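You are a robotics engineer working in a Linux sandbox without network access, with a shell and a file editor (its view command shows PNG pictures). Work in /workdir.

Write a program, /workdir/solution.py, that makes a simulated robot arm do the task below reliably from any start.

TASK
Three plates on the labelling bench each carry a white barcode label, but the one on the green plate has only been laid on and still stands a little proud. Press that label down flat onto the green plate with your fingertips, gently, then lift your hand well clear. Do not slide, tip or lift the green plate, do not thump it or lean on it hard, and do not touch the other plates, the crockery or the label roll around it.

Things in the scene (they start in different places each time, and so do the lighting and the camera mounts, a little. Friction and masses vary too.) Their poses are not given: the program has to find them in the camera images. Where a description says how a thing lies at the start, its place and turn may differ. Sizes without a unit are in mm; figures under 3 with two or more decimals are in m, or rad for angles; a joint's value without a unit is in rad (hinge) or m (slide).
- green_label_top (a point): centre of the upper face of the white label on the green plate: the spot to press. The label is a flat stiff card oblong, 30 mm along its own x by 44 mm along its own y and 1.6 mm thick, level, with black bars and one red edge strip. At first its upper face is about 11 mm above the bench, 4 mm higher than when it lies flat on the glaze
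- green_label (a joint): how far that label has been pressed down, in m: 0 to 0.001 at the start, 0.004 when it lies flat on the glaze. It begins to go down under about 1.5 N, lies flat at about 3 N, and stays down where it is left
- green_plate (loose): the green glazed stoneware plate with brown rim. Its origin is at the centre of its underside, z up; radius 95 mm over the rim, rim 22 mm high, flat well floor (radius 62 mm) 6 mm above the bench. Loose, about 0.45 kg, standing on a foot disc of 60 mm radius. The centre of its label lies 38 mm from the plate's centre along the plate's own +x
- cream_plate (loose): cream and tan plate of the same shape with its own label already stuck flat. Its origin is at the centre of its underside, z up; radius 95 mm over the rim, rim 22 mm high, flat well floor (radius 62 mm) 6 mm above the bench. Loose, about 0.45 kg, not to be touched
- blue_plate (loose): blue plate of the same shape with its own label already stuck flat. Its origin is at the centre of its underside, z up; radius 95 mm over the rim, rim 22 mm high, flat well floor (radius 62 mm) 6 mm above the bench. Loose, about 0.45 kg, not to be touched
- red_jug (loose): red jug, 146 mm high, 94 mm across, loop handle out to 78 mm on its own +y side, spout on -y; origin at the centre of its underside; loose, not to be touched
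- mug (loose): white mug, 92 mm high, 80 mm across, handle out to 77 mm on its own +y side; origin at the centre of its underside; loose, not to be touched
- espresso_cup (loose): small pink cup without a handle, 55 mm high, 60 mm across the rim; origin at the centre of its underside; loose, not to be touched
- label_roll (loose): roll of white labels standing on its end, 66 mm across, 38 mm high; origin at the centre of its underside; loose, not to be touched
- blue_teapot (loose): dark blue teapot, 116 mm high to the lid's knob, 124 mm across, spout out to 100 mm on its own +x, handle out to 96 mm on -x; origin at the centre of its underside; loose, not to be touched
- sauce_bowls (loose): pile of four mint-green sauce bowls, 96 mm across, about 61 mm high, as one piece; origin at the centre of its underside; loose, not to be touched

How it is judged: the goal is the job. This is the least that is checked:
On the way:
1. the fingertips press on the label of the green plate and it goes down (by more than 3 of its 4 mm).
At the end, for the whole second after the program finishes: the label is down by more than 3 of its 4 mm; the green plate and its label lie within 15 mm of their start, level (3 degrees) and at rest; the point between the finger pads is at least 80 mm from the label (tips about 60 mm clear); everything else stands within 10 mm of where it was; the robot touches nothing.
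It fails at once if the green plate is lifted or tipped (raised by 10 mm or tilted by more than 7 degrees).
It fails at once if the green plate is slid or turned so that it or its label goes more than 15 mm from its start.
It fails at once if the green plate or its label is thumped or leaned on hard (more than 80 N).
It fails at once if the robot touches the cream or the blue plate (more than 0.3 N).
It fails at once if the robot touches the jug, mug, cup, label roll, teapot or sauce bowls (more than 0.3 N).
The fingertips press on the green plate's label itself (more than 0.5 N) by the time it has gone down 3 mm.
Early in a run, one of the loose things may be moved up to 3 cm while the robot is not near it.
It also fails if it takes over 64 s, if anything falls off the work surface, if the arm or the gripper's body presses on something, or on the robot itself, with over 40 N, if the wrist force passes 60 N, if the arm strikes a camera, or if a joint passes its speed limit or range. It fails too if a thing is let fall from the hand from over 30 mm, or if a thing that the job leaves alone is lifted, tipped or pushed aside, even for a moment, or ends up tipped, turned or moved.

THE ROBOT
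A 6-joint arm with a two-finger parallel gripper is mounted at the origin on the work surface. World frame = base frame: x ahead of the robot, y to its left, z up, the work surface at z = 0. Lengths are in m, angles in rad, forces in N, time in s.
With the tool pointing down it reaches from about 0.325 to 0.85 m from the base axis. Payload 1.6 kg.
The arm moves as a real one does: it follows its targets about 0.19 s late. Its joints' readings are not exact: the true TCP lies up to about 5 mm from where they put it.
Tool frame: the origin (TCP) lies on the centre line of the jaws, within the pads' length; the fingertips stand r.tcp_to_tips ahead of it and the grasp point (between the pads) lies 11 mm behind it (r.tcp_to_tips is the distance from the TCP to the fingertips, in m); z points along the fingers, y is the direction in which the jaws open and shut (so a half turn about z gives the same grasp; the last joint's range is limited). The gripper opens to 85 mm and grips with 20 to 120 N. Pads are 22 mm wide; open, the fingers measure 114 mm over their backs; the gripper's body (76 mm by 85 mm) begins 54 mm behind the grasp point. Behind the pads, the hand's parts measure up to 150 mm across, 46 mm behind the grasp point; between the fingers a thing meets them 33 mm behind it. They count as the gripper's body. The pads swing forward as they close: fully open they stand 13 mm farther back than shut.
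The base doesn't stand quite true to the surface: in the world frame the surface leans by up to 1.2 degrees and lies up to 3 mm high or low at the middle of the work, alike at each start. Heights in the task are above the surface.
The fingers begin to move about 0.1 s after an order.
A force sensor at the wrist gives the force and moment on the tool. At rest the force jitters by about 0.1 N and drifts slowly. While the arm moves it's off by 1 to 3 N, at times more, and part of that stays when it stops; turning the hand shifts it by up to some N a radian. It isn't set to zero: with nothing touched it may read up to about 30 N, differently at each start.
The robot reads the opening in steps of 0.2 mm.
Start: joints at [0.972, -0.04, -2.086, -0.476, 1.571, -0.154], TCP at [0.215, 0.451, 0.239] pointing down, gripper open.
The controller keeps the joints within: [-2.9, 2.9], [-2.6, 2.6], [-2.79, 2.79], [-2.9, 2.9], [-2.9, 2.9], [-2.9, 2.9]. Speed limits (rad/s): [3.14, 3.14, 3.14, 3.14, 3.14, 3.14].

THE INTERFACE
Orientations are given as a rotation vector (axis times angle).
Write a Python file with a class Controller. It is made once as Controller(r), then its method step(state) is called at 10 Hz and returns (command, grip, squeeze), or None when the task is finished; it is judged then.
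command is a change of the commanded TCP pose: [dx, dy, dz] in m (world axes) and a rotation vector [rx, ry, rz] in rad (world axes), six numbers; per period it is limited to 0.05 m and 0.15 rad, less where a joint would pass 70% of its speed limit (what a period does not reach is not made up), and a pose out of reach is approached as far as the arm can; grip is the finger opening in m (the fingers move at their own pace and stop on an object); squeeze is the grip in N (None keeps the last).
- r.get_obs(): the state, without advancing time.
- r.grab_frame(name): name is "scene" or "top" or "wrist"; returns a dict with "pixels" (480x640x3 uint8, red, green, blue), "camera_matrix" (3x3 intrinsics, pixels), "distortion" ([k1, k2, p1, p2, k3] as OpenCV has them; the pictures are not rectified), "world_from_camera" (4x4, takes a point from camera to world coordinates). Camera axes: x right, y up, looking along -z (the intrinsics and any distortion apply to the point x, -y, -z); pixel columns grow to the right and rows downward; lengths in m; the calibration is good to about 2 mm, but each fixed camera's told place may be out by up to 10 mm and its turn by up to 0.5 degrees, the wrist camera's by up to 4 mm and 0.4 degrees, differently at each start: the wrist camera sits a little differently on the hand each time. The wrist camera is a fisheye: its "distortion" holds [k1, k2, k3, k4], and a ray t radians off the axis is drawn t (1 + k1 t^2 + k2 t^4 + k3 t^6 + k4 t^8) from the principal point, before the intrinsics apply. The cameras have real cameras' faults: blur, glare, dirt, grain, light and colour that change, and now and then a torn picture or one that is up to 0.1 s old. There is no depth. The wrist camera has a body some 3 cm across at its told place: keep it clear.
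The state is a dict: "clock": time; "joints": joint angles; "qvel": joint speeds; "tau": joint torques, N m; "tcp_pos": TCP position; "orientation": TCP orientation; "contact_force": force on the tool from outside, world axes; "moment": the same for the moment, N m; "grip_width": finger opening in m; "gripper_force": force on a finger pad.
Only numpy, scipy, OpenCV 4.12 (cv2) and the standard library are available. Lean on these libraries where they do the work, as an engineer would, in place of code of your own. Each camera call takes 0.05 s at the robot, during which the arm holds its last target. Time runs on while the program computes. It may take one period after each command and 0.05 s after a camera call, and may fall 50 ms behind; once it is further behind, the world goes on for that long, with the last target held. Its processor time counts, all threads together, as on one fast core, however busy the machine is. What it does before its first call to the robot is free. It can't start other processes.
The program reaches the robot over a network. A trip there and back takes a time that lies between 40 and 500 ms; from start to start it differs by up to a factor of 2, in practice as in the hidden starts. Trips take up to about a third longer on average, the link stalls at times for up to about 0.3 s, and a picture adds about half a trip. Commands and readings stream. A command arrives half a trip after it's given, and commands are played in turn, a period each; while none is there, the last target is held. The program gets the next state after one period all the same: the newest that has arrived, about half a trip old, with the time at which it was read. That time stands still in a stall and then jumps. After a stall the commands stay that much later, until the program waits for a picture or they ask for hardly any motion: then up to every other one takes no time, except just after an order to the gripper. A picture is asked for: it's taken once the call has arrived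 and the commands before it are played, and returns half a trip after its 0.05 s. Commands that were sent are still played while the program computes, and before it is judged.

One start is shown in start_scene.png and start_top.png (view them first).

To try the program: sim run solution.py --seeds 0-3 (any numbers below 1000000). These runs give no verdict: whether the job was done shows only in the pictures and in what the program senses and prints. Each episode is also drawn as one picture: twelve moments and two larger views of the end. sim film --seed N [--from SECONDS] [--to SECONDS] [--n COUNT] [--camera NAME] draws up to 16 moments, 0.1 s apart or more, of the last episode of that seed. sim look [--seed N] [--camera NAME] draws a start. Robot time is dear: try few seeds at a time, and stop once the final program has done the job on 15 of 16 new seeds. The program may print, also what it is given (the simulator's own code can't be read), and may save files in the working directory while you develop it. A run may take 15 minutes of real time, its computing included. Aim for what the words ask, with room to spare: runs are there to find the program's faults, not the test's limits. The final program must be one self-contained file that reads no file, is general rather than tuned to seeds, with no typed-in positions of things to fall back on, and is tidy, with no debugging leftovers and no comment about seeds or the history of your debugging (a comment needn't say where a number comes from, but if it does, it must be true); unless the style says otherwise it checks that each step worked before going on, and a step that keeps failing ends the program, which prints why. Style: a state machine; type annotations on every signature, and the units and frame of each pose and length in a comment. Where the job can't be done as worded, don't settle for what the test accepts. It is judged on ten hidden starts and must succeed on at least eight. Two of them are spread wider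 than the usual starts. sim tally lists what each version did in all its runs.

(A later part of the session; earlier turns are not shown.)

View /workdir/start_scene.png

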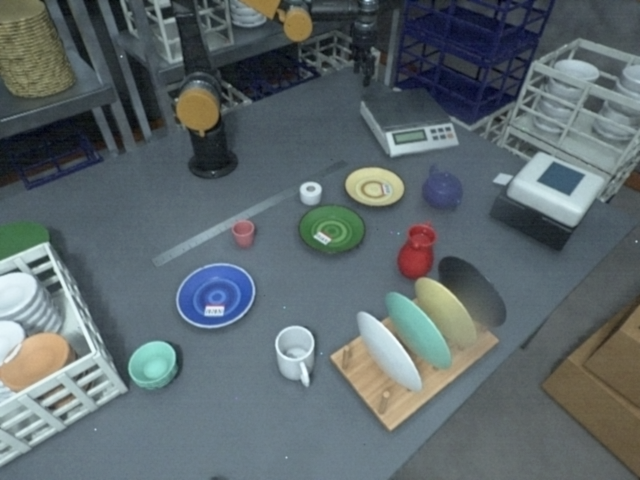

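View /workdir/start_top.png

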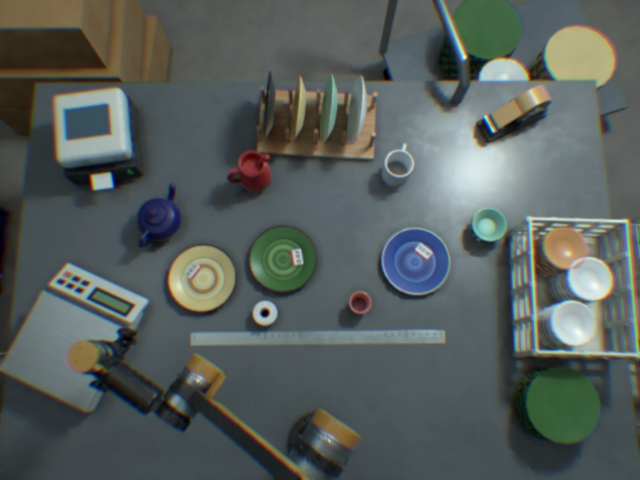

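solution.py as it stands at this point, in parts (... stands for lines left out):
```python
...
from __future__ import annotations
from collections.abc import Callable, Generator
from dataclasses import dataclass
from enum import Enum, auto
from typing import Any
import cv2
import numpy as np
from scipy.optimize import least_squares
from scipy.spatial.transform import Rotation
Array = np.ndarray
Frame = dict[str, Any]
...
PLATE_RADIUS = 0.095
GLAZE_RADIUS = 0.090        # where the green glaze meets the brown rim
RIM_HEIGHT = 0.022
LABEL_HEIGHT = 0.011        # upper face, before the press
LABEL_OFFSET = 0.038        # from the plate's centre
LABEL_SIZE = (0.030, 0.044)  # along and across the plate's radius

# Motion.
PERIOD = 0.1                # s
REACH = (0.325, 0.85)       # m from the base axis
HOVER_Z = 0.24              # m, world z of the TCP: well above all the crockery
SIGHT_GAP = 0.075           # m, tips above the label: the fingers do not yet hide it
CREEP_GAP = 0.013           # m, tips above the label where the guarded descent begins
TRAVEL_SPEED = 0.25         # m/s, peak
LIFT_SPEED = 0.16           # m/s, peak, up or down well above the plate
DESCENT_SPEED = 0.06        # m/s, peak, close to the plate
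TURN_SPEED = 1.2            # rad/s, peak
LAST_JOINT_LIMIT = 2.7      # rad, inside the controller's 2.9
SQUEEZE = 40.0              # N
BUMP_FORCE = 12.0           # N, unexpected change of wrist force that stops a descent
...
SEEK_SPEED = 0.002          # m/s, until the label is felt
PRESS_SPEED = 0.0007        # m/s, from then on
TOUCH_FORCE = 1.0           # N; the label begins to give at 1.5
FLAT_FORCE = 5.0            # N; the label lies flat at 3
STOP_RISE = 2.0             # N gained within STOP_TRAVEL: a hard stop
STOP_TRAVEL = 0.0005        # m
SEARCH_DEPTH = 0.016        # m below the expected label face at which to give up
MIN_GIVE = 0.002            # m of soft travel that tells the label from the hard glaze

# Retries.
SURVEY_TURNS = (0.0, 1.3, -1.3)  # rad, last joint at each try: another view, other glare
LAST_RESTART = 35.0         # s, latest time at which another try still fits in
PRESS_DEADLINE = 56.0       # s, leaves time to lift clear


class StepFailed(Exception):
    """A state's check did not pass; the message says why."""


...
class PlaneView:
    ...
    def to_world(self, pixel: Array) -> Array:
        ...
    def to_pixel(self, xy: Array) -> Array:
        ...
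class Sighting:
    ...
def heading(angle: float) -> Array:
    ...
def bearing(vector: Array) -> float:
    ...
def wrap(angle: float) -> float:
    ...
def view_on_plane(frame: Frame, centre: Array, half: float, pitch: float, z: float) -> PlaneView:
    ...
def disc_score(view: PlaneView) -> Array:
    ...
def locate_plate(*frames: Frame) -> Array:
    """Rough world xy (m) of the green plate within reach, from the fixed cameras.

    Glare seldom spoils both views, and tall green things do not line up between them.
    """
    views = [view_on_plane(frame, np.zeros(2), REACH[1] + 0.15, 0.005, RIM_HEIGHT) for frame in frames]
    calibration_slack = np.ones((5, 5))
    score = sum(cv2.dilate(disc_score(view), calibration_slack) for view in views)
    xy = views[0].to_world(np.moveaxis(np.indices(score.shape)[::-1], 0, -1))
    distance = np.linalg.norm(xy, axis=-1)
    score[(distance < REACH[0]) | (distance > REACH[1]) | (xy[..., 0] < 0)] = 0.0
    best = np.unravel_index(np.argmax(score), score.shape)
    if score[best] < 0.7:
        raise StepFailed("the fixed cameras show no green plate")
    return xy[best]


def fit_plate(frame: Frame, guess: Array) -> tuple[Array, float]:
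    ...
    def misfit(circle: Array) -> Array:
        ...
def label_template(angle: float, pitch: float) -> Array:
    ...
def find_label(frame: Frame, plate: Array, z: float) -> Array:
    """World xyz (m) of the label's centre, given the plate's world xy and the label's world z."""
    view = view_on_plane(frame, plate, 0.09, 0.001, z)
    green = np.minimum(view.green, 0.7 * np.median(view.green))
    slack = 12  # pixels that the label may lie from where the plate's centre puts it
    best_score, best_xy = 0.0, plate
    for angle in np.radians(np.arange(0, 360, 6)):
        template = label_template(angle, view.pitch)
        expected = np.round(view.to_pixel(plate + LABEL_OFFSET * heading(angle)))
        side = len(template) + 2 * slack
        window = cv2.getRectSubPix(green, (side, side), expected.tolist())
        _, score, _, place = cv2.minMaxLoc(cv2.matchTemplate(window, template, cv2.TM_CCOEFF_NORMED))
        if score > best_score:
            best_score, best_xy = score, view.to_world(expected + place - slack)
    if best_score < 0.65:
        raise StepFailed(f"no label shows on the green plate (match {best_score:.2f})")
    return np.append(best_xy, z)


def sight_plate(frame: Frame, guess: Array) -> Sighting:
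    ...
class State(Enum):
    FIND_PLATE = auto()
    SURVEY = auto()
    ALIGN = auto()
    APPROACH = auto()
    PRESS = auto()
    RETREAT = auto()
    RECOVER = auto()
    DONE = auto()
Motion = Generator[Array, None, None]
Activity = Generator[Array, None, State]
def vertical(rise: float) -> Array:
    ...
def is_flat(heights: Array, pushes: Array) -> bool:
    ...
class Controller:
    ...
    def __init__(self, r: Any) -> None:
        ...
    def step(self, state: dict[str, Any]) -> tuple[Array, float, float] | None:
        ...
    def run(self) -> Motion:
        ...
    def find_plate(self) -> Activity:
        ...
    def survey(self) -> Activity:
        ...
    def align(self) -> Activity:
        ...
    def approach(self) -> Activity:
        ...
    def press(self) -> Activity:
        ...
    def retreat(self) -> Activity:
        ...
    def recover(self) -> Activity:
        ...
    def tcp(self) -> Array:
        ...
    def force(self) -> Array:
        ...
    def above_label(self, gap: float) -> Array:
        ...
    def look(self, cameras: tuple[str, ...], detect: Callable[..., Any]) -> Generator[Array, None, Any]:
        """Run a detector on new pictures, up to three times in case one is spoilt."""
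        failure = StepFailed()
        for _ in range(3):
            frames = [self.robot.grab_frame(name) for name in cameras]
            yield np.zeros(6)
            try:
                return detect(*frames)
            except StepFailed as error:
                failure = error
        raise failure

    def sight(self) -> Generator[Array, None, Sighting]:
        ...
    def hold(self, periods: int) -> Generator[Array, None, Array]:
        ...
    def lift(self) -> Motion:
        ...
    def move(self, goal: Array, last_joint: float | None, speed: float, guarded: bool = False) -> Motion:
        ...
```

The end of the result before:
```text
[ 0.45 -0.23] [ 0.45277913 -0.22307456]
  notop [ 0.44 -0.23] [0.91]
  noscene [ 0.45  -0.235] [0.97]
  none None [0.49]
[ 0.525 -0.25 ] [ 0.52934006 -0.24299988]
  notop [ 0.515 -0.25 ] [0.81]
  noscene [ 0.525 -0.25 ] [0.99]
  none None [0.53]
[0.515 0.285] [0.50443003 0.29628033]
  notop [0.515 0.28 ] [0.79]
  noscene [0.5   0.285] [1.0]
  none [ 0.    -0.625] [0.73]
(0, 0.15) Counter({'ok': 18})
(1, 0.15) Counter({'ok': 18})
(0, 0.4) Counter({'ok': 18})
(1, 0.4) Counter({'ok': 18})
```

```bash
cd /workdir; python3 - <<'E'
s=open('solution.py').read()
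def rep(a,b):
    global s
    assert s.count(a)==1,a
    s=s.replace(a,b)
rep("""    score[(distance < REACH[0]) | (distance > REACH[1]) | (xy[..., 0] < 0)] = 0.0
""","""    ahead = xy[..., 0] > distance * np.cos(WORK_SECTOR)
    score[(distance < REACH[0]) | (distance > REACH[1]) | ~ahead] = 0.0
""")
rep("HOVER_Z = 0.24 ","WORK_SECTOR = 1.2           # rad to either side of world x: the bench ahead of the robot\nHOVER_Z = 0.24 ")
rep("LAST_RESTART = 35.0","LAST_RESTART = 33.0")
rep("PRESS_DEADLINE = 56.0","PRESS_DEADLINE = 54.0")
rep('''given the plate's world xy and the label's world z.''','''given the plate's world xy and label's world z (m).''')
rep('''    return np.append(best_xy, z)''','''    return np.append(best_xy, z)''')
rep('''        raise failure
''','''        raise failure
''')
open('solution.py','w').write(s)
E
cat solution.py; python3 -m pyflakes solution.py; sim run solution.py --seeds 100-107
```

```text
"""Press the proud label on the green plate flat with the shut fingertips.

The fixed cameras find the plate, the wrist camera finds its label and height, and
the wrist force sensor guides and checks the press.

Units are m, rad, N and s. Positions are in the world (base) frame unless a comment
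says otherwise. The tool points straight down throughout; its "yaw" is the heading
about world z of the tool's +x axis, the side on which the wrist camera sits.
"""
from __future__ import annotations

from collections.abc import Callable, Generator
from dataclasses import dataclass
from enum import Enum, auto
from typing import Any

import cv2
import numpy as np
from scipy.optimize import least_squares
from scipy.spatial.transform import Rotation

Array = np.ndarray
Frame = dict[str, Any]

# The plate and its label: m, heights above the bench.
PLATE_RADIUS = 0.095
GLAZE_RADIUS = 0.090        # where the green glaze meets the brown rim
RIM_HEIGHT = 0.022
LABEL_HEIGHT = 0.011        # upper face, before the press
LABEL_OFFSET = 0.038        # from the plate's centre
LABEL_SIZE = (0.030, 0.044)  # along and across the plate's radius

# Motion.
PERIOD = 0.1                # s
REACH = (0.325, 0.85)       # m from the base axis
WORK_SECTOR = 1.2           # rad to either side of world x: the bench ahead of the robot
HOVER_Z = 0.24              # m, world z of the TCP: well above all the crockery
SIGHT_GAP = 0.075           # m, tips above the label: the fingers do not yet hide it
CREEP_GAP = 0.013           # m, tips above the label where the guarded descent begins
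TRAVEL_SPEED = 0.25         # m/s, peak
LIFT_SPEED = 0.16           # m/s, peak, up or down well above the plate
DESCENT_SPEED = 0.06        # m/s, peak, close to the plate
TURN_SPEED = 1.2            # rad/s, peak
LAST_JOINT_LIMIT = 2.7      # rad, inside the controller's 2.9
SQUEEZE = 40.0              # N
BUMP_FORCE = 12.0           # N, unexpected change of wrist force that stops a descent

# The press.
SEEK_SPEED = 0.002          # m/s, until the label is felt
PRESS_SPEED = 0.0007        # m/s, from then on
TOUCH_FORCE = 1.0           # N; the label begins to give at 1.5
FLAT_FORCE = 5.0            # N; the label lies flat at 3
STOP_RISE = 2.0             # N gained within STOP_TRAVEL: a hard stop
STOP_TRAVEL = 0.0005        # m
SEARCH_DEPTH = 0.016        # m below the expected label face at which to give up
MIN_GIVE = 0.002            # m of soft travel that tells the label from the hard glaze

# Retries.
SURVEY_TURNS = (0.0, 1.3, -1.3)  # rad, last joint at each try: another view, other glare
LAST_RESTART = 33.0         # s, latest time at which another try still fits in
PRESS_DEADLINE = 54.0       # s, leaves time to lift clear


class StepFailed(Exception):
    """A state's check did not pass; the message says why."""


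# ---------------------------------------------------------------- vision

@dataclass
class PlaneView:
    """A picture redrawn on a level plane: columns along world x, rows along world y."""

    green: Array    # greenness of each pixel
    origin: Array   # m, world xy of pixel (0, 0)
    pitch: float    # m per pixel
    z: float        # m, world height of the plane
    camera: Array   # m, world xyz of the camera

    def to_world(self, pixel: Array) -> Array:
        """World xy (m) of a (column, row)."""
        return self.origin + self.pitch * np.asarray(pixel, float)

    def to_pixel(self, xy: Array) -> Array:
        """(column, row) of a world xy (m)."""
        return (xy - self.origin) / self.pitch


@dataclass
class Sighting:
    """The green plate as the wrist camera sees it."""

    plate: Array    # m, world xy of the plate's centre
    label: Array    # m, world xyz of the centre of the label's upper face


def heading(angle: float) -> Array:
    """World xy unit vector at an angle (rad) from world x."""
    return np.array([np.cos(angle), np.sin(angle)])


def bearing(vector: Array) -> float:
    """Angle (rad) of a world vector about world z."""
    return float(np.arctan2(vector[1], vector[0]))


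def wrap(angle: float) -> float:
    """The same angle (rad) within +-pi."""
    return float((angle + np.pi) % (2 * np.pi) - np.pi)


def view_on_plane(frame: Frame, centre: Array, half: float, pitch: float, z: float) -> PlaneView:
    """Redraw a square (world xy centre, half width, pixel pitch, world height z; all m)."""
    pose = np.asarray(frame["world_from_camera"], float)
    origin = centre - half
    plane_to_ray = np.column_stack([[pitch, 0, 0], [0, pitch, 0], np.append(origin, z) - pose[:3, 3]])
    homography = np.diag([1.0, -1.0, -1.0]) @ pose[:3, :3].T @ plane_to_ray
    lens = np.asarray(frame["distortion"], float)
    make_map = cv2.fisheye.initUndistortRectifyMap if lens.size == 4 else cv2.initUndistortRectifyMap
    side = int(round(2 * half / pitch)) + 1
    maps = make_map(np.asarray(frame["camera_matrix"], float), lens, np.linalg.inv(homography),
                    np.eye(3), (side, side), cv2.CV_32FC1)

    # The bench is grey and fills most of the picture, so the median gives the colour cast.
    pixels = np.ascontiguousarray(frame["pixels"])
    sample = pixels[::8, ::8].reshape(-1, 3) + 1.0
    cast = np.median(sample / sample[:, 1:2], axis=0)
    rgb = (cv2.remap(pixels, *maps, cv2.INTER_LINEAR) / cast).astype(np.float32)
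    red, green, blue = cv2.split(cv2.GaussianBlur(rgb, (0, 0), 1.0))
    greenness = np.clip((green - np.maximum(red, blue)) / (green + 15.0), 0.0, 0.5)
    return PlaneView(greenness, origin, pitch, z, pose[:3, 3])


def disc_score(view: PlaneView) -> Array:
    """How well a plate-sized green disc fits at each pixel, from 0 to 1."""
    extent = int(np.ceil((PLATE_RADIUS + 0.025) / view.pitch))
    span = np.arange(-extent, extent + 1) * view.pitch
    radius = np.hypot(*np.meshgrid(span, span))
    inside = (radius > 0.06) & (radius < GLAZE_RADIUS - 0.005)
    around = (radius > PLATE_RADIUS + 0.005) & (radius < PLATE_RADIUS + 0.02)
    kernel = (inside / inside.sum() - 1.5 * around / around.sum()).astype(np.float32)
    return np.maximum(cv2.filter2D(np.minimum(view.green / 0.12, 1.0), -1, kernel), 0.0)


def locate_plate(*frames: Frame) -> Array:
    """Rough world xy (m) of the green plate within reach, from the fixed cameras.

    Glare seldom spoils both views, and tall green things do not line up between them.
    """
    views = [view_on_plane(frame, np.zeros(2), REACH[1] + 0.15, 0.005, RIM_HEIGHT) for frame in frames]
    calibration_slack = np.ones((5, 5))
    score = sum(cv2.dilate(disc_score(view), calibration_slack) for view in views)
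    xy = views[0].to_world(np.moveaxis(np.indices(score.shape)[::-1], 0, -1))
    distance = np.linalg.norm(xy, axis=-1)
    ahead = xy[..., 0] > distance * np.cos(WORK_SECTOR)
    score[(distance < REACH[0]) | (distance > REACH[1]) | ~ahead] = 0.0
    best = np.unravel_index(np.argmax(score), score.shape)
    if score[best] < 0.7:
        raise StepFailed("the fixed cameras show no green plate")
    return xy[best]


def fit_plate(frame: Frame, guess: Array) -> tuple[Array, float]:
    """World xy of the plate's centre and world z of its rim (m), near a world xy guess."""
    view = view_on_plane(frame, guess, 0.17, 0.001, RIM_HEIGHT)
    near = np.zeros(view.green.shape, np.uint8)
    cv2.circle(near, np.round(view.to_pixel(guess)).astype(int).tolist(), 60, 1, -1)
    glaze = float(np.percentile(view.green[near > 0], 70))
    if glaze < 0.08:
        raise StepFailed("the wrist camera shows no green plate")
    mask = cv2.morphologyEx((view.green > 0.5 * glaze).astype(np.uint8), cv2.MORPH_OPEN, np.ones((3, 3)))
    contours, _ = cv2.findContours(mask, cv2.RETR_EXTERNAL, cv2.CHAIN_APPROX_NONE)
    outline = max(contours, key=cv2.contourArea)
    edge = view.to_world(outline[:, 0])

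    def misfit(circle: Array) -> Array:
        """Distance (m) of each edge point from a circle (world x, y, radius; m)."""
        return np.linalg.norm(edge - circle[:2], axis=1) - circle[2]

    start = np.append(view.to_world(cv2.minEnclosingCircle(outline)[0]), GLAZE_RADIUS)
    circle = least_squares(misfit, start, loss="cauchy", f_scale=0.001, x_scale=0.01).x
    on_circle = edge[np.abs(misfit(circle)) < 0.0015] - circle[:2]
    sectors, _ = np.histogram(np.arctan2(on_circle[:, 1], on_circle[:, 0]), 36, (-np.pi, np.pi))

    # The plate looks too large or small by the ratio of the plane's depth to the rim's.
    scale = GLAZE_RADIUS / (circle[2] + view.pitch / 2)
    rim = view.camera + scale * (np.append(circle[:2], view.z) - view.camera)
    if np.count_nonzero(sectors > 5) < 22 or abs(rim[2] - RIM_HEIGHT) > 0.025:
        raise StepFailed("the green patch under the wrist camera does not fit the plate's rim")
    return rim[:2], float(rim[2])


def label_template(angle: float, pitch: float) -> Array:
    """A label-shaped hole in green, its x axis at a world angle (rad); pitch in m per pixel."""
    span = np.arange(-round(0.028 / pitch), round(0.028 / pitch) + 1) * pitch
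    xy = np.stack(np.meshgrid(span, span), axis=-1)
    outside = np.maximum(np.abs(xy @ heading(angle)) - LABEL_SIZE[0] / 2,
                         np.abs(xy @ heading(angle + np.pi / 2)) - LABEL_SIZE[1] / 2)
    return np.clip(outside / (2 * pitch) + 0.5, 0.0, 1.0).astype(np.float32)


def find_label(frame: Frame, plate: Array, z: float) -> Array:
    """World xyz (m) of the label's centre, given the plate's world xy and label's world z (m)."""
    view = view_on_plane(frame, plate, 0.09, 0.001, z)
    green = np.minimum(view.green, 0.7 * np.median(view.green))
    slack = 12  # pixels that the label may lie from where the plate's centre puts it
    best_score, best_xy = 0.0, plate
    for angle in np.radians(np.arange(0, 360, 6)):
        template = label_template(angle, view.pitch)
        expected = np.round(view.to_pixel(plate + LABEL_OFFSET * heading(angle)))
        side = len(template) + 2 * slack
        window = cv2.getRectSubPix(green, (side, side), expected.tolist())
        _, score, _, place = cv2.minMaxLoc(cv2.matchTemplate(window, template, cv2.TM_CCOEFF_NORMED))
        if score > best_score:
            best_score, best_xy = score, view.to_world(expected + place - slack)
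    if best_score < 0.65:
        raise StepFailed(f"no label shows on the green plate (match {best_score:.2f})")
    return np.append(best_xy, z)


def sight_plate(frame: Frame, guess: Array) -> Sighting:
    """Plate and label from one wrist picture, near a guess at the plate's world xy (m)."""
    plate, rim_z = fit_plate(frame, guess)
    label = find_label(frame, plate, rim_z - RIM_HEIGHT + LABEL_HEIGHT)
    if abs(np.linalg.norm(label[:2] - plate) - LABEL_OFFSET) > 0.005:
        raise StepFailed("the label found does not lie where the plate carries it")
    return Sighting(plate, label)


# ---------------------------------------------------------------- control

class State(Enum):
    FIND_PLATE = auto()
    SURVEY = auto()
    ALIGN = auto()
    APPROACH = auto()
    PRESS = auto()
    RETREAT = auto()
    RECOVER = auto()
    DONE = auto()


# Both yield one TCP pose change per period (m and rad, world axes).
Motion = Generator[Array, None, None]
Activity = Generator[Array, None, State]


def vertical(rise: float) -> Array:
    """The command that moves the TCP by a rise (m) along world z."""
    return np.array([0.0, 0.0, rise, 0.0, 0.0, 0.0])


def is_flat(heights: Array, pushes: Array) -> bool:
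    """Whether a record of TCP heights (m, world z) and pushes (N) ends on a firm, hard stop."""
    earlier = pushes[heights > heights[-1] + STOP_TRAVEL]
    rise = pushes[-1] - (earlier[-1] if earlier.size else 0.0)
    return bool(pushes[-1] > FLAT_FORCE and rise > STOP_RISE)


class Controller:
    """State machine: each state is a generator of commands that returns the next state."""

    def __init__(self, r: Any) -> None:
        self.robot = r
        self.obs: dict[str, Any] = {}
        self.home = np.zeros(3)     # m, world position of the TCP at the start
        self.plate = np.zeros(2)    # m, world xy of the plate's centre, once found
        self.label = np.zeros(3)    # m, world xyz of the label's upper face, once found
        self.pressed = False
        self.failures = 0
        self.states: dict[State, Callable[[], Activity]] = {
            State.FIND_PLATE: self.find_plate,
            State.SURVEY: self.survey,
            State.ALIGN: self.align,
            State.APPROACH: self.approach,
            State.PRESS: self.press,
            State.RETREAT: self.retreat,
            State.RECOVER: self.recover,
        }
        self.machine = self.run()

    def step(self, state: dict[str, Any]) -> tuple[Array, float, float] | None:
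        """Advance the machine by one period. The fingers are kept shut."""
        self.obs = state
        command = next(self.machine, None)
        return None if command is None else (command, 0.0, SQUEEZE)

    def run(self) -> Motion:
        """Go through the states; a failed check leads to RECOVER."""
        state = State.FIND_PLATE
        while state is not State.DONE:
            try:
                state = yield from self.states[state]()
            except StepFailed as failure:
                print(f"{state.name} failed at {self.obs['clock']:.1f} s: {failure}")
                self.failures += 1
                state = State.DONE if state is State.RECOVER else State.RECOVER

    # ---- states

    def find_plate(self) -> Activity:
        """Find the green plate roughly, with the arm out of the cameras' way."""
        if self.failures:
            yield from self.move(self.home, 0.0, TRAVEL_SPEED)
        else:
            self.home = self.tcp
        self.plate = yield from self.look(("top", "scene"), locate_plate)
        return State.SURVEY

    def survey(self) -> Activity:
        """Hover over the plate, check that the fingers have shut, and find the label."""
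        yield from self.move(np.append(self.plate, HOVER_Z), SURVEY_TURNS[self.failures], TRAVEL_SPEED)
        if self.obs["grip_width"] > 0.003:
            raise StepFailed("the fingers have not shut")
        seen = yield from self.sight()
        self.plate, self.label = seen.plate, seen.label
        return State.ALIGN

    def align(self) -> Activity:
        """Hover over the label with the camera turned to the plate's centre.

        So turned, the low parts of the hand stay over the plate and off its neighbours.
        """
        yaw = bearing(self.plate - self.label[:2])
        arm_heading = self.obs["joints"][0] + wrap(bearing(self.label) - bearing(self.tcp))
        last_joint = float(np.clip(wrap(arm_heading - yaw), -LAST_JOINT_LIMIT, LAST_JOINT_LIMIT))
        yield from self.move(np.append(self.label[:2], HOVER_Z), last_joint, TRAVEL_SPEED)
        seen = yield from self.sight()
        shift = np.linalg.norm(seen.label[:2] - self.label[:2])
        self.plate, self.label = seen.plate, seen.label
        if shift > 0.016:
            raise StepFailed("the label is not where it was first seen")
        return State.APPROACH

    def approach(self) -> Activity:
        """Go down, take aim from close by, and stop just above the label."""
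        yield from self.move(self.above_label(SIGHT_GAP), None, LIFT_SPEED, guarded=True)
        close = yield from self.look(("wrist",), lambda frame: find_label(frame, self.plate, self.label[2]))
        if np.linalg.norm(close - self.label) > 0.008:
            raise StepFailed("the label is not where it was seen from above")
        self.label = close
        yield from self.move(self.above_label(CREEP_GAP), None, DESCENT_SPEED, guarded=True)
        return State.PRESS

    def press(self) -> Activity:
        """Creep down to the label, press it to a hard stop, and check that it gave way first."""
        unloaded = yield from self.hold(6)
        heights, pushes = [self.tcp[2]], [0.0]  # m, world z of the TCP; N, upward force on the tips
        travel, clock = 0.0, -np.inf
        while not is_flat(np.array(heights), np.array(pushes)):
            if np.linalg.norm(self.force - unloaded) > BUMP_FORCE:
                raise StepFailed("the fingertips met something that is not the label")
            if travel > CREEP_GAP + SEARCH_DEPTH:
                raise StepFailed("nothing firm was felt where the label should be")
            if clock > PRESS_DEADLINE:
                raise StepFailed("time ran out during the press")
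            speed = PRESS_SPEED if pushes[-1] > TOUCH_FORCE else SEEK_SPEED
            drop = speed * PERIOD if self.obs["clock"] > clock else 0.0  # wait while the link stalls
            travel, clock = travel + drop, self.obs["clock"]
            yield vertical(-drop)
            heights.append(self.tcp[2])
            pushes.append(self.force[2] - unloaded[2])

        loaded = yield from self.hold(8)
        give = np.array(heights)[np.array(pushes) < TOUCH_FORCE][-1] - self.tcp[2]
        if give < MIN_GIVE:
            raise StepFailed(f"the fingertips met a hard stop after only {1000 * give:.1f} mm of give")
        print(f"The label went down {1000 * give:.1f} mm to a hard stop, held at {loaded[2] - unloaded[2]:.1f} N.")
        self.pressed = True
        return State.RETREAT

    def retreat(self) -> Activity:
        """Lift straight up, and check that the plate has stayed in place."""
        yield from self.lift()
        seen = yield from self.sight()
        shift = np.linalg.norm(seen.plate - self.plate)
        if shift > 0.005:
            raise StepFailed(f"the plate has shifted by {1000 * shift:.0f} mm")
        print(f"Done: the hand is clear and the plate is seen {1000 * shift:.1f} mm from its place.")
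        return State.DONE

    def recover(self) -> Activity:
        """Back off and lift clear, then try again or stop."""
        for _ in range(5):
            yield vertical(0.004)
        yield from self.hold(12)
        yield from self.lift()
        if self.pressed:
            print("Stopping: the label is pressed, but the final check did not pass.")
        elif self.failures >= len(SURVEY_TURNS):
            print(f"Giving up after {self.failures} failed tries.")
        elif self.obs["clock"] > LAST_RESTART:
            print("Giving up: there is no time for another try.")
        else:
            return State.SURVEY if self.label.any() else State.FIND_PLATE
        return State.DONE

    # ---- sensing

    @property
    def tcp(self) -> Array:
        """World position of the TCP (m)."""
        return np.asarray(self.obs["tcp_pos"], float)

    @property
    def force(self) -> Array:
        """Wrist force (N, world axes), with its offset."""
        return np.asarray(self.obs["contact_force"], float)

    def above_label(self, gap: float) -> Array:
        """World position of the TCP (m) with the tips a gap (m) above the label."""
        return self.label + [0.0, 0.0, gap + self.robot.tcp_to_tips]

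    def look(self, cameras: tuple[str, ...], detect: Callable[..., Any]) -> Generator[Array, None, Any]:
        """Run a detector on new pictures, up to three times in case one is spoilt."""
        failure = StepFailed()
        for _ in range(3):
            frames = [self.robot.grab_frame(name) for name in cameras]
            yield np.zeros(6)
            try:
                return detect(*frames)
            except StepFailed as error:
                failure = error
        raise failure

    def sight(self) -> Generator[Array, None, Sighting]:
        """The plate and its label as the wrist camera sees them now."""
        return (yield from self.look(("wrist",), lambda frame: sight_plate(frame, self.plate)))

    # ---- moving

    def hold(self, periods: int) -> Generator[Array, None, Array]:
        """Keep still, and return the median wrist force (N, world axes) meanwhile."""
        forces = []
        for _ in range(periods):
            yield np.zeros(6)
            forces.append(self.force)
        return np.median(forces, axis=0)

    def lift(self) -> Motion:
        """Rise straight up to the hover height."""
        yield from self.move(np.append(self.tcp[:2], HOVER_Z), None, LIFT_SPEED)

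    def move(self, goal: Array, last_joint: float | None, speed: float, guarded: bool = False) -> Motion:
        """Swing the TCP round the base to a world goal (m) at a peak speed (m/s), and settle.

        last_joint is the angle (rad) that the last joint should end at; None keeps the yaw.
        A guarded move stops if the wrist force changes.
        """
        start, unloaded = self.tcp, self.force
        swing = wrap(bearing(goal) - bearing(start))
        turn = 0.0 if last_joint is None else swing + self.obs["joints"][5] - last_joint
        pointing = Rotation.from_rotvec(self.obs["orientation"]).apply([0.0, 0.0, 1.0])
        levelling = np.cross(pointing, [0.0, 0.0, -1.0])
        duration = np.pi / 2 * max(np.linalg.norm(goal - start) / speed, abs(turn) / TURN_SPEED, 0.3)
        share = (1 - np.cos(np.linspace(0.0, np.pi, int(np.ceil(duration / PERIOD)) + 1))) / 2
        radius = np.interp(share, [0, 1], [np.hypot(*start[:2]), np.hypot(*goal[:2])])
        azimuth = bearing(start) + share * swing
        path = np.column_stack([radius * np.cos(azimuth), radius * np.sin(azimuth),
                                start[2] + share * (goal[2] - start[2]),
                                np.zeros_like(share), np.zeros_like(share), share * turn])
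        commands = np.diff(path, axis=0)
        commands[0, 3:] += levelling

        still = 0
        for count in range(len(commands) + 30):
            yield commands[count] if count < len(commands) else np.zeros(6)
            if guarded and np.linalg.norm(self.force - unloaded) > BUMP_FORCE:
                raise StepFailed("the hand met something on the way down")
            arrived = np.linalg.norm(self.tcp - goal) < 0.004 and np.abs(self.obs["qvel"]).max() < 0.015
            still = still + 1 if arrived and count >= len(commands) else 0
            if still >= 3:
                return
        raise StepFailed("the arm did not reach its goal")
seed 100: ran (34.79 s)
  peaks (forces smoothed over 0.04 s; joint_speed as a share of its limit): {'wrist_N': 7.93, 'joint_speed': 0.37}
  printed:
    The label went down 3.8 mm to a hard stop, held at 7.0 N.
    Done: the hand is clear and the plate is seen 0.2 mm from its place.
seed 101: ran (36.84 s)
  peaks (forces smoothed over 0.04 s; joint_speed as a share of its limit): {'wrist_N': 7.8, 'joint_speed': 0.39}
  printed:
    The label went down 3.4 mm to a hard stop, held at 6.9 N.
    Done: the hand is clear and the plate is seen 0.1 mm from its place.
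seed 102: ran (32.54 s)
  peaks (forces smoothed over 0.04 s; joint_speed as a share of its limit): {'wrist_N': 7.23, 'joint_speed': 0.37}
  printed:
    The label went down 3.3 mm to a hard stop, held at 6.2 N.
    Done: the hand is clear and the plate is seen 0.1 mm from its place.
seed 103: ran (34.43 s)
  peaks (forces smoothed over 0.04 s; joint_speed as a share of its limit): {'wrist_N': 7.01, 'joint_speed': 0.37}
  printed:
    The label went down 4.0 mm to a hard stop, held at 6.3 N.
    Done: the hand is clear and the plate is seen 0.1 mm from its place.
seed 104: ran (31.57 s, 0.14 s of it while the program computed)
  peaks (forces smoothed over 0.04 s; joint_speed as a share of its limit): {'wrist_N': 8.21, 'joint_speed': 0.31}
  printed:
    The label went down 3.2 mm to a hard stop, held at 7.1 N.
    Done: the hand is clear and the plate is seen 0.4 mm from its place.
seed 105: ran (36.7 s, 0.07 s of it while the program computed)
  peaks (forces smoothed over 0.04 s; joint_speed as a share of its limit): {'wrist_N': 8.46, 'joint_speed': 0.39}
  printed:
    The label went down 3.4 mm to a hard stop, held at 6.9 N.
    Done: the hand is clear and the plate is seen 0.5 mm from its place.
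seed 106: ran (35.3 s, 0.07 s of it while the program computed)
  peaks (forces smoothed over 0.04 s; joint_speed as a share of its limit): {'wrist_N': 7.24, 'joint_speed': 0.38}
  printed:
    The label went down 3.6 mm to a hard stop, held at 6.9 N.
    Done: the hand is clear and the plate is seen 0.2 mm from its place.
seed 107: ran (38.41 s)
  peaks (forces smoothed over 0.04 s; joint_speed as a share of its limit): {'wrist_N': 7.49, 'joint_speed': 0.37}
  printed:
    The label went down 3.2 mm to a hard stop, held at 6.4 N.
    Done: the hand is clear and the plate is seen 0.5 mm from its place.
seed 100 drawn, picture: /workdir/pics/film_18_100.png
seed 101 drawn, picture: /workdir/pics/film_18_101.png
seed 102 drawn, picture: /workdir/pics/film_18_102.png
seed 103 drawn, picture: /workdir/pics/film_18_103.png
seed 104 drawn, picture: /workdir/pics/film_18_104.png
seed 105 drawn, picture: /workdir/pics/film_18_105.png
seed 106 drawn, picture: /workdir/pics/film_18_106.png
seed 107 drawn, picture: /workdir/pics/film_18_107.png
8 run
```

```bash
cd /workdir; sim run solution.py --seeds 108-115 | tee r2.txt | grep -v drawn
python3 - <<'E'
import subprocess,re,cv2,numpy as np,glob
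T=dict(zip(range(100,108),[34.79,36.84,32.54,34.43,31.57,36.7,35.3,38.41]))
T.update({int(a):float(b) for a,b in re.findall(r'seed (\d+): ran \(([\d.]+)',open('r2.txt').read())})
A=[];B=[]
for s,t in T.items():
    o=subprocess.run(f'sim film --seed {s} --from {t-6.6:.1f} --to {t-6.3:.1f} --n 1 --camera wrist',shell=True,capture_output=True,text=True).stdout
    I=cv2.imread(o.split()[-1]);h,w=I.shape[:2];sh=I.shape
    if w>1.5*h:I=I[:,:w//2];w//=2
    c=cv2.resize(I[int(.2*h):int(.8*h),int(.2*w):int(.8*w)],(480,360));cv2.putText(c,str(s),(5,25),0,.8,(0,255,255),2);A.append(c)
    F=cv2.imread(glob.glob(f'pics/film_*_{s}.png')[0]);B.append(np.hstack([cv2.resize(F[:225,:300],(320,240)),cv2.resize(F[450:675,900:],(320,240))]))
print(sh)
g=lambda L,n:np.vstack([np.hstack(L[i:i+n]) for i in range(0,16,n)])
cv2.imwrite('m.png',g(A,4));cv2.imwrite('m2.png',g(B,2))
E
```

View /workdir/m.png

View /workdir/m2.png

```text
seed 108: ran (34.07 s)
  peaks (forces smoothed over 0.04 s; joint_speed as a share of its limit): {'wrist_N': 7.11, 'joint_speed': 0.37}
  printed:
    The label went down 4.0 mm to a hard stop, held at 6.4 N.
    Done: the hand is clear and the plate is seen 0.2 mm from its place.
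seed 109: ran (32.97 s, 0.07 s of it while the program computed)
  peaks (forces smoothed over 0.04 s; joint_speed as a share of its limit): {'wrist_N': 6.85, 'joint_speed': 0.15}
  printed:
    The label went down 3.1 mm to a hard stop, held at 6.3 N.
    Done: the hand is clear and the plate is seen 0.1 mm from its place.
seed 110: ran (37.69 s)
  peaks (forces smoothed over 0.04 s; joint_speed as a share of its limit): {'wrist_N': 8.33, 'joint_speed': 0.38}
  printed:
    The label went down 3.4 mm to a hard stop, held at 7.3 N.
    Done: the hand is clear and the plate is seen 0.4 mm from its place.
seed 111: ran (34.18 s, 0.05 s of it while the program computed)
  peaks (forces smoothed over 0.04 s; joint_speed as a share of its limit): {'wrist_N': 7.19, 'joint_speed': 0.33}
  printed:
    The label went down 4.0 mm to a hard stop, held at 6.9 N.
    Done: the hand is clear and the plate is seen 0.2 mm from its place.
seed 112: ran (32.69 s)
  peaks (forces smoothed over 0.04 s; joint_speed as a share of its limit): {'wrist_N': 8.53, 'joint_speed': 0.36}
  printed:
    The label went down 3.4 mm to a hard stop, held at 6.9 N.
    Done: the hand is clear and the plate is seen 0.4 mm from its place.
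seed 113: ran (34.66 s, 0.06 s of it while the program computed)
  peaks (forces smoothed over 0.04 s; joint_speed as a share of its limit): {'wrist_N': 8.01, 'joint_speed': 0.38}
  printed:
    The label went down 3.6 mm to a hard stop, held at 6.8 N.
    Done: the hand is clear and the plate is seen 0.4 mm from its place.
seed 114: ran (31.64 s)
  peaks (forces smoothed over 0.04 s; joint_speed as a share of its limit): {'wrist_N': 6.89, 'joint_speed': 0.37}
  printed:
    The label went down 3.6 mm to a hard stop, held at 6.5 N.
    Done: the hand is clear and the plate is seen 0.1 mm from its place.
seed 115: ran (33.12 s)
  peaks (forces smoothed over 0.04 s; joint_speed as a share of its limit): {'wrist_N': 7.79, 'joint_speed': 0.36}
  printed:
    The label went down 3.3 mm to a hard stop, held at 7.0 N.
    Done: the hand is clear and the plate is seen 0.5 mm from its place.
8 run
(450, 1200, 3)
```

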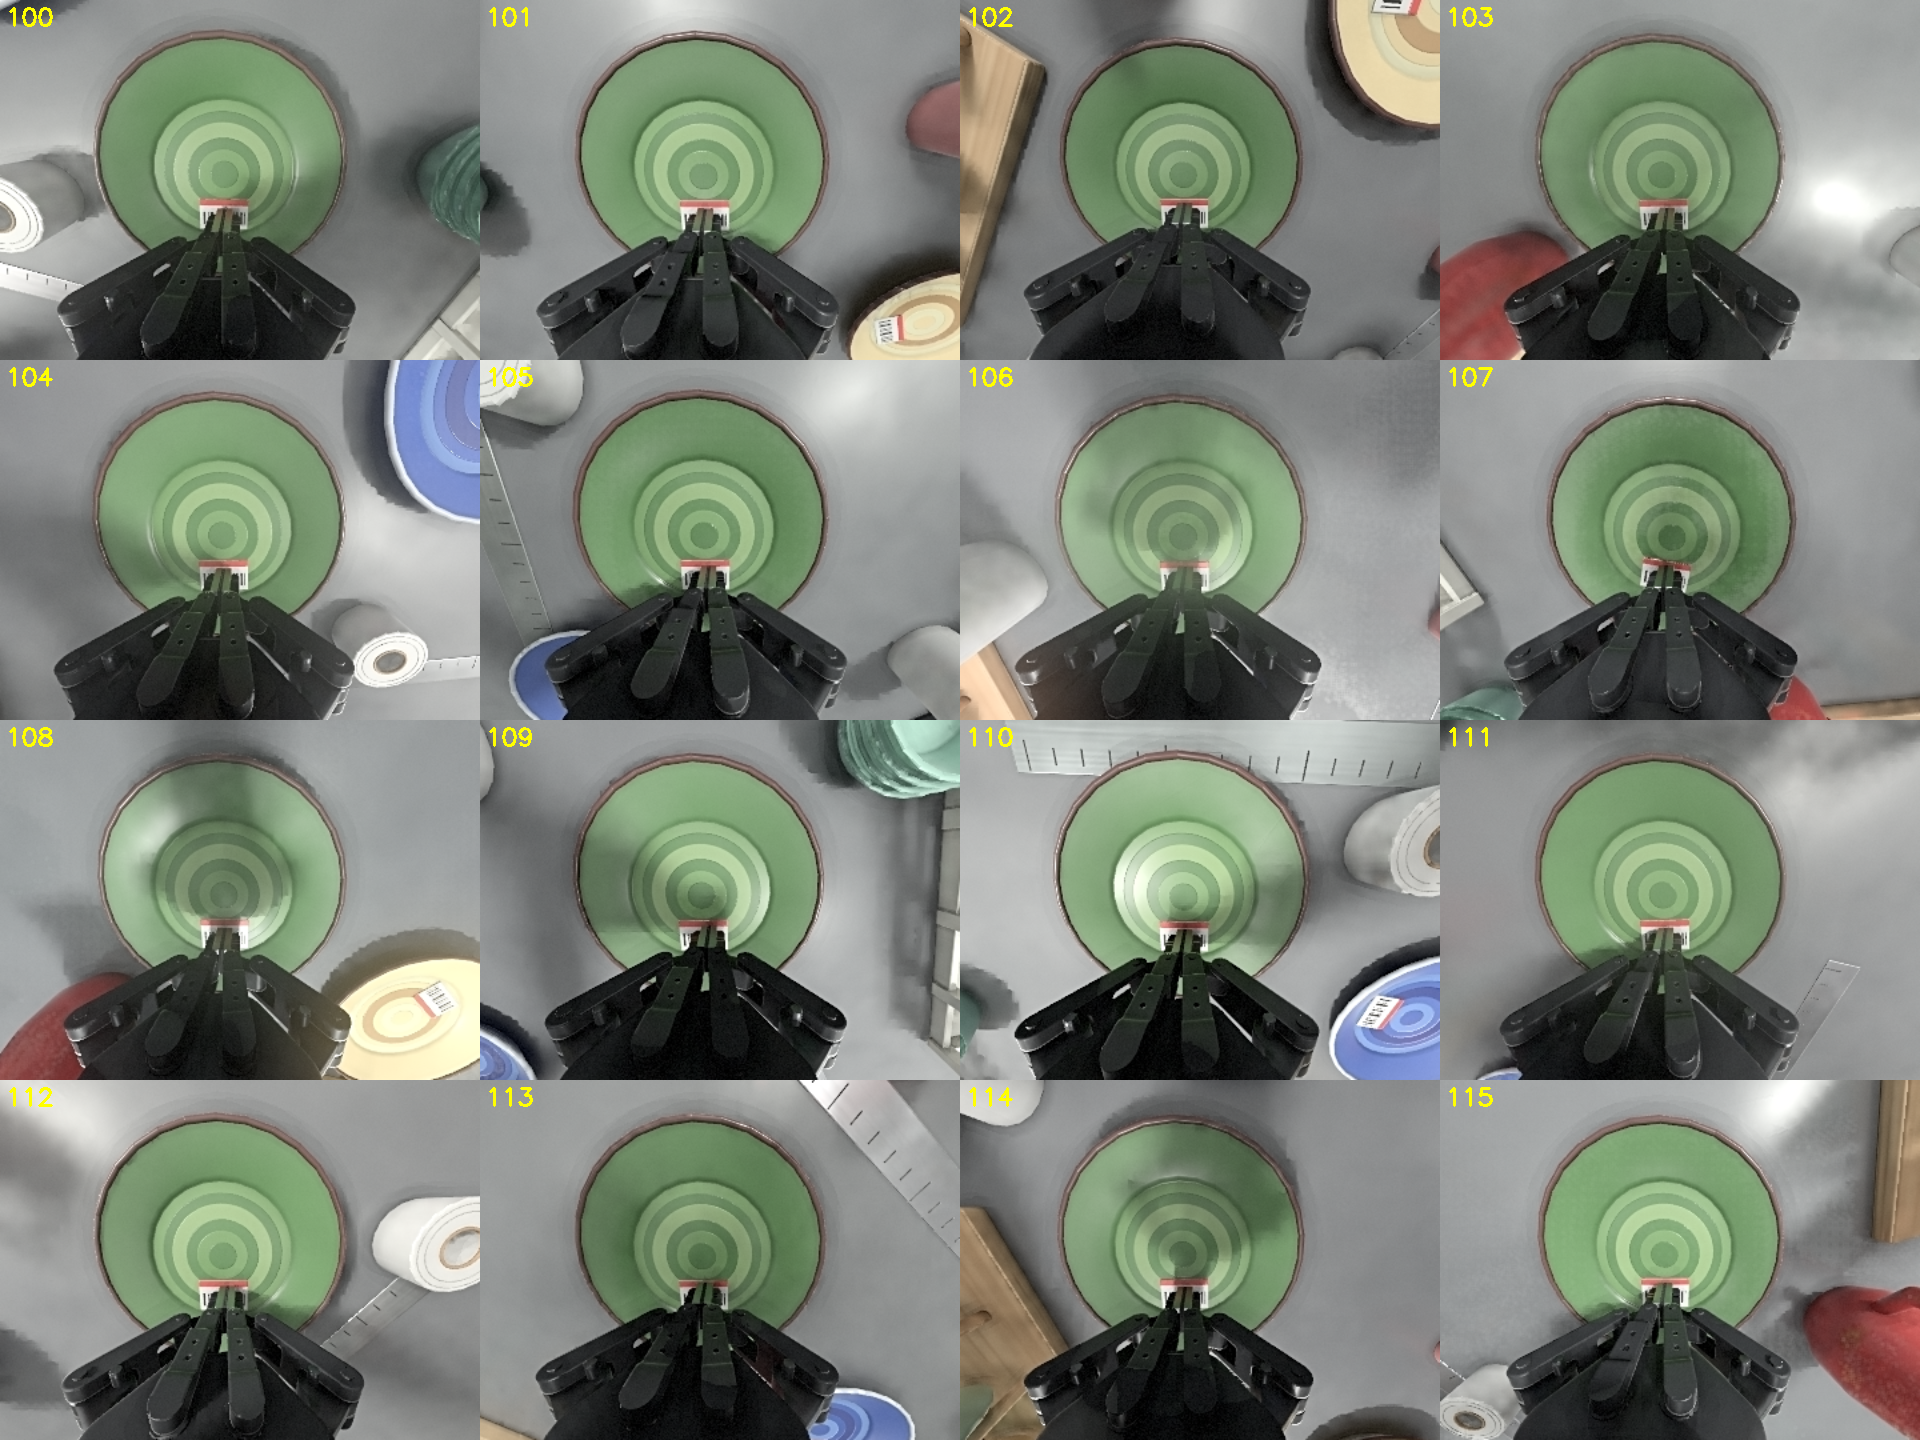

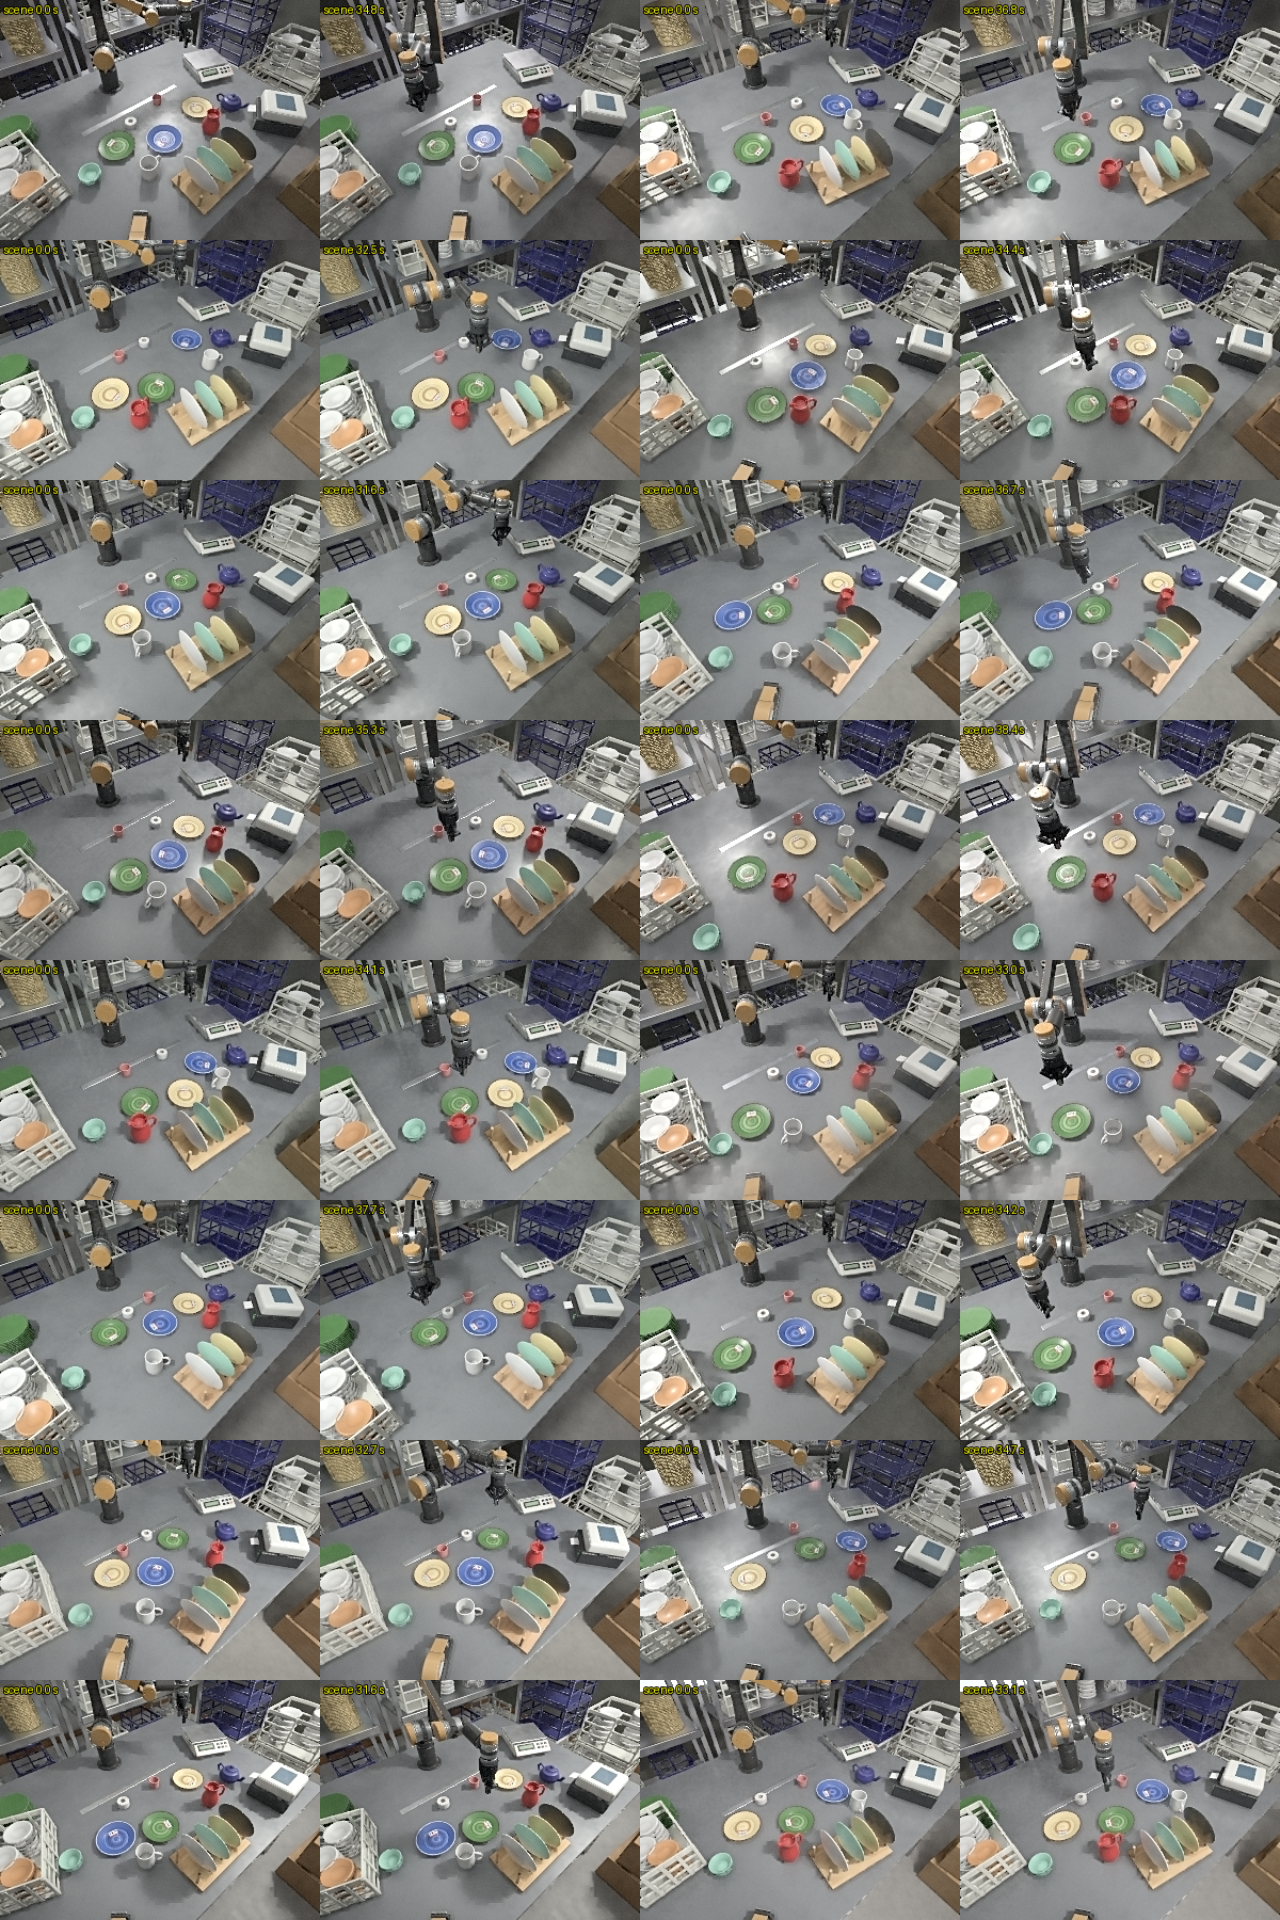

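```bash
cd /workdir; python3 - <<'E'
import subprocess,cv2,numpy as np
rows=[]
for s,t in((103,27.8),(108,27.5)):
  r=[]
  for cam in('scene','top'):
    o=subprocess.run(f'sim film --seed {s} --from {t} --to {t+.3} --n 1 --camera {cam}',shell=True,capture_output=True,text=True).stdout
    I=cv2.imread(o.split()[-1])[:,:600]; r.append(cv2.resize(I[120:400,150:450] if cam=='scene' else I[60:340,200:500],None,fx=2.2,fy=2.2,interpolation=cv2.INTER_CUBIC))
  rows.append(np.hstack(r))
cv2.imwrite('m.png',np.vstack(rows))
E
sim tally; mkdir -p dev; mv an.py dev.py ed.py ed2.py fault.py probe.py sx.py t0.py t1.py t2.py tr.py v.py tail.txt r2.txt m2.png data dev/; ls
```

View /workdir/m.png

```text
version 1, probe.py: 1 runs, on seeds 1; peak wrist force 2 N, highest fall 0 mm, largest shift of a thing to be left alone 0 mm
version 2, dev.py: 2 runs, on seeds 1-2; peak wrist force 8 N, highest fall 0 mm, largest shift of a thing to be left alone 0 mm
version 3, dev.py: 4 runs, on seeds 3-6; peak wrist force 8 N, highest fall 0 mm, largest shift of a thing to be left alone 1 mm
version 4, fault.py: 1 runs, on seeds 7; peak wrist force 8 N, highest fall 0 mm, largest shift of a thing to be left alone 0 mm
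version 5, dev.py: 2 runs, on seeds 8-9; peak wrist force 8 N, highest fall 0 mm, largest shift of a thing to be left alone 0 mm
version 6, solution.py as it stands: 16 runs, on seeds 100-115; peak wrist force 8 N, highest fall 0 mm, largest shift of a thing to be left alone 0 mm
dev
m.png
pics
solution.py
start_scene.png
start_top.png
```

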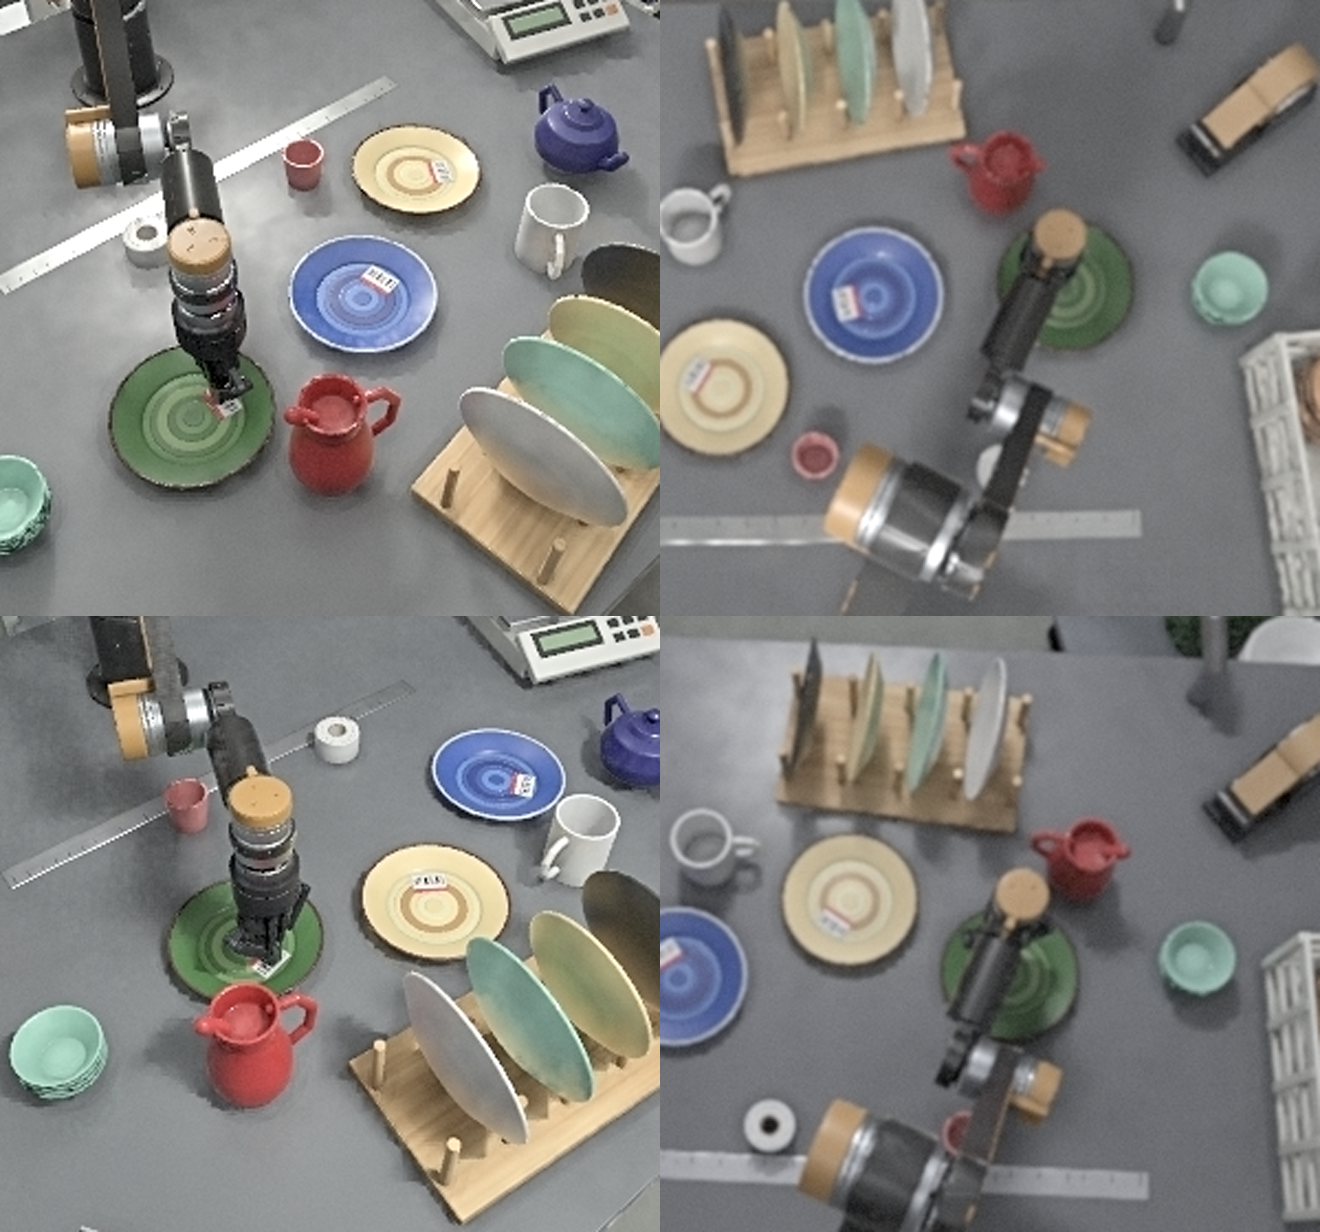

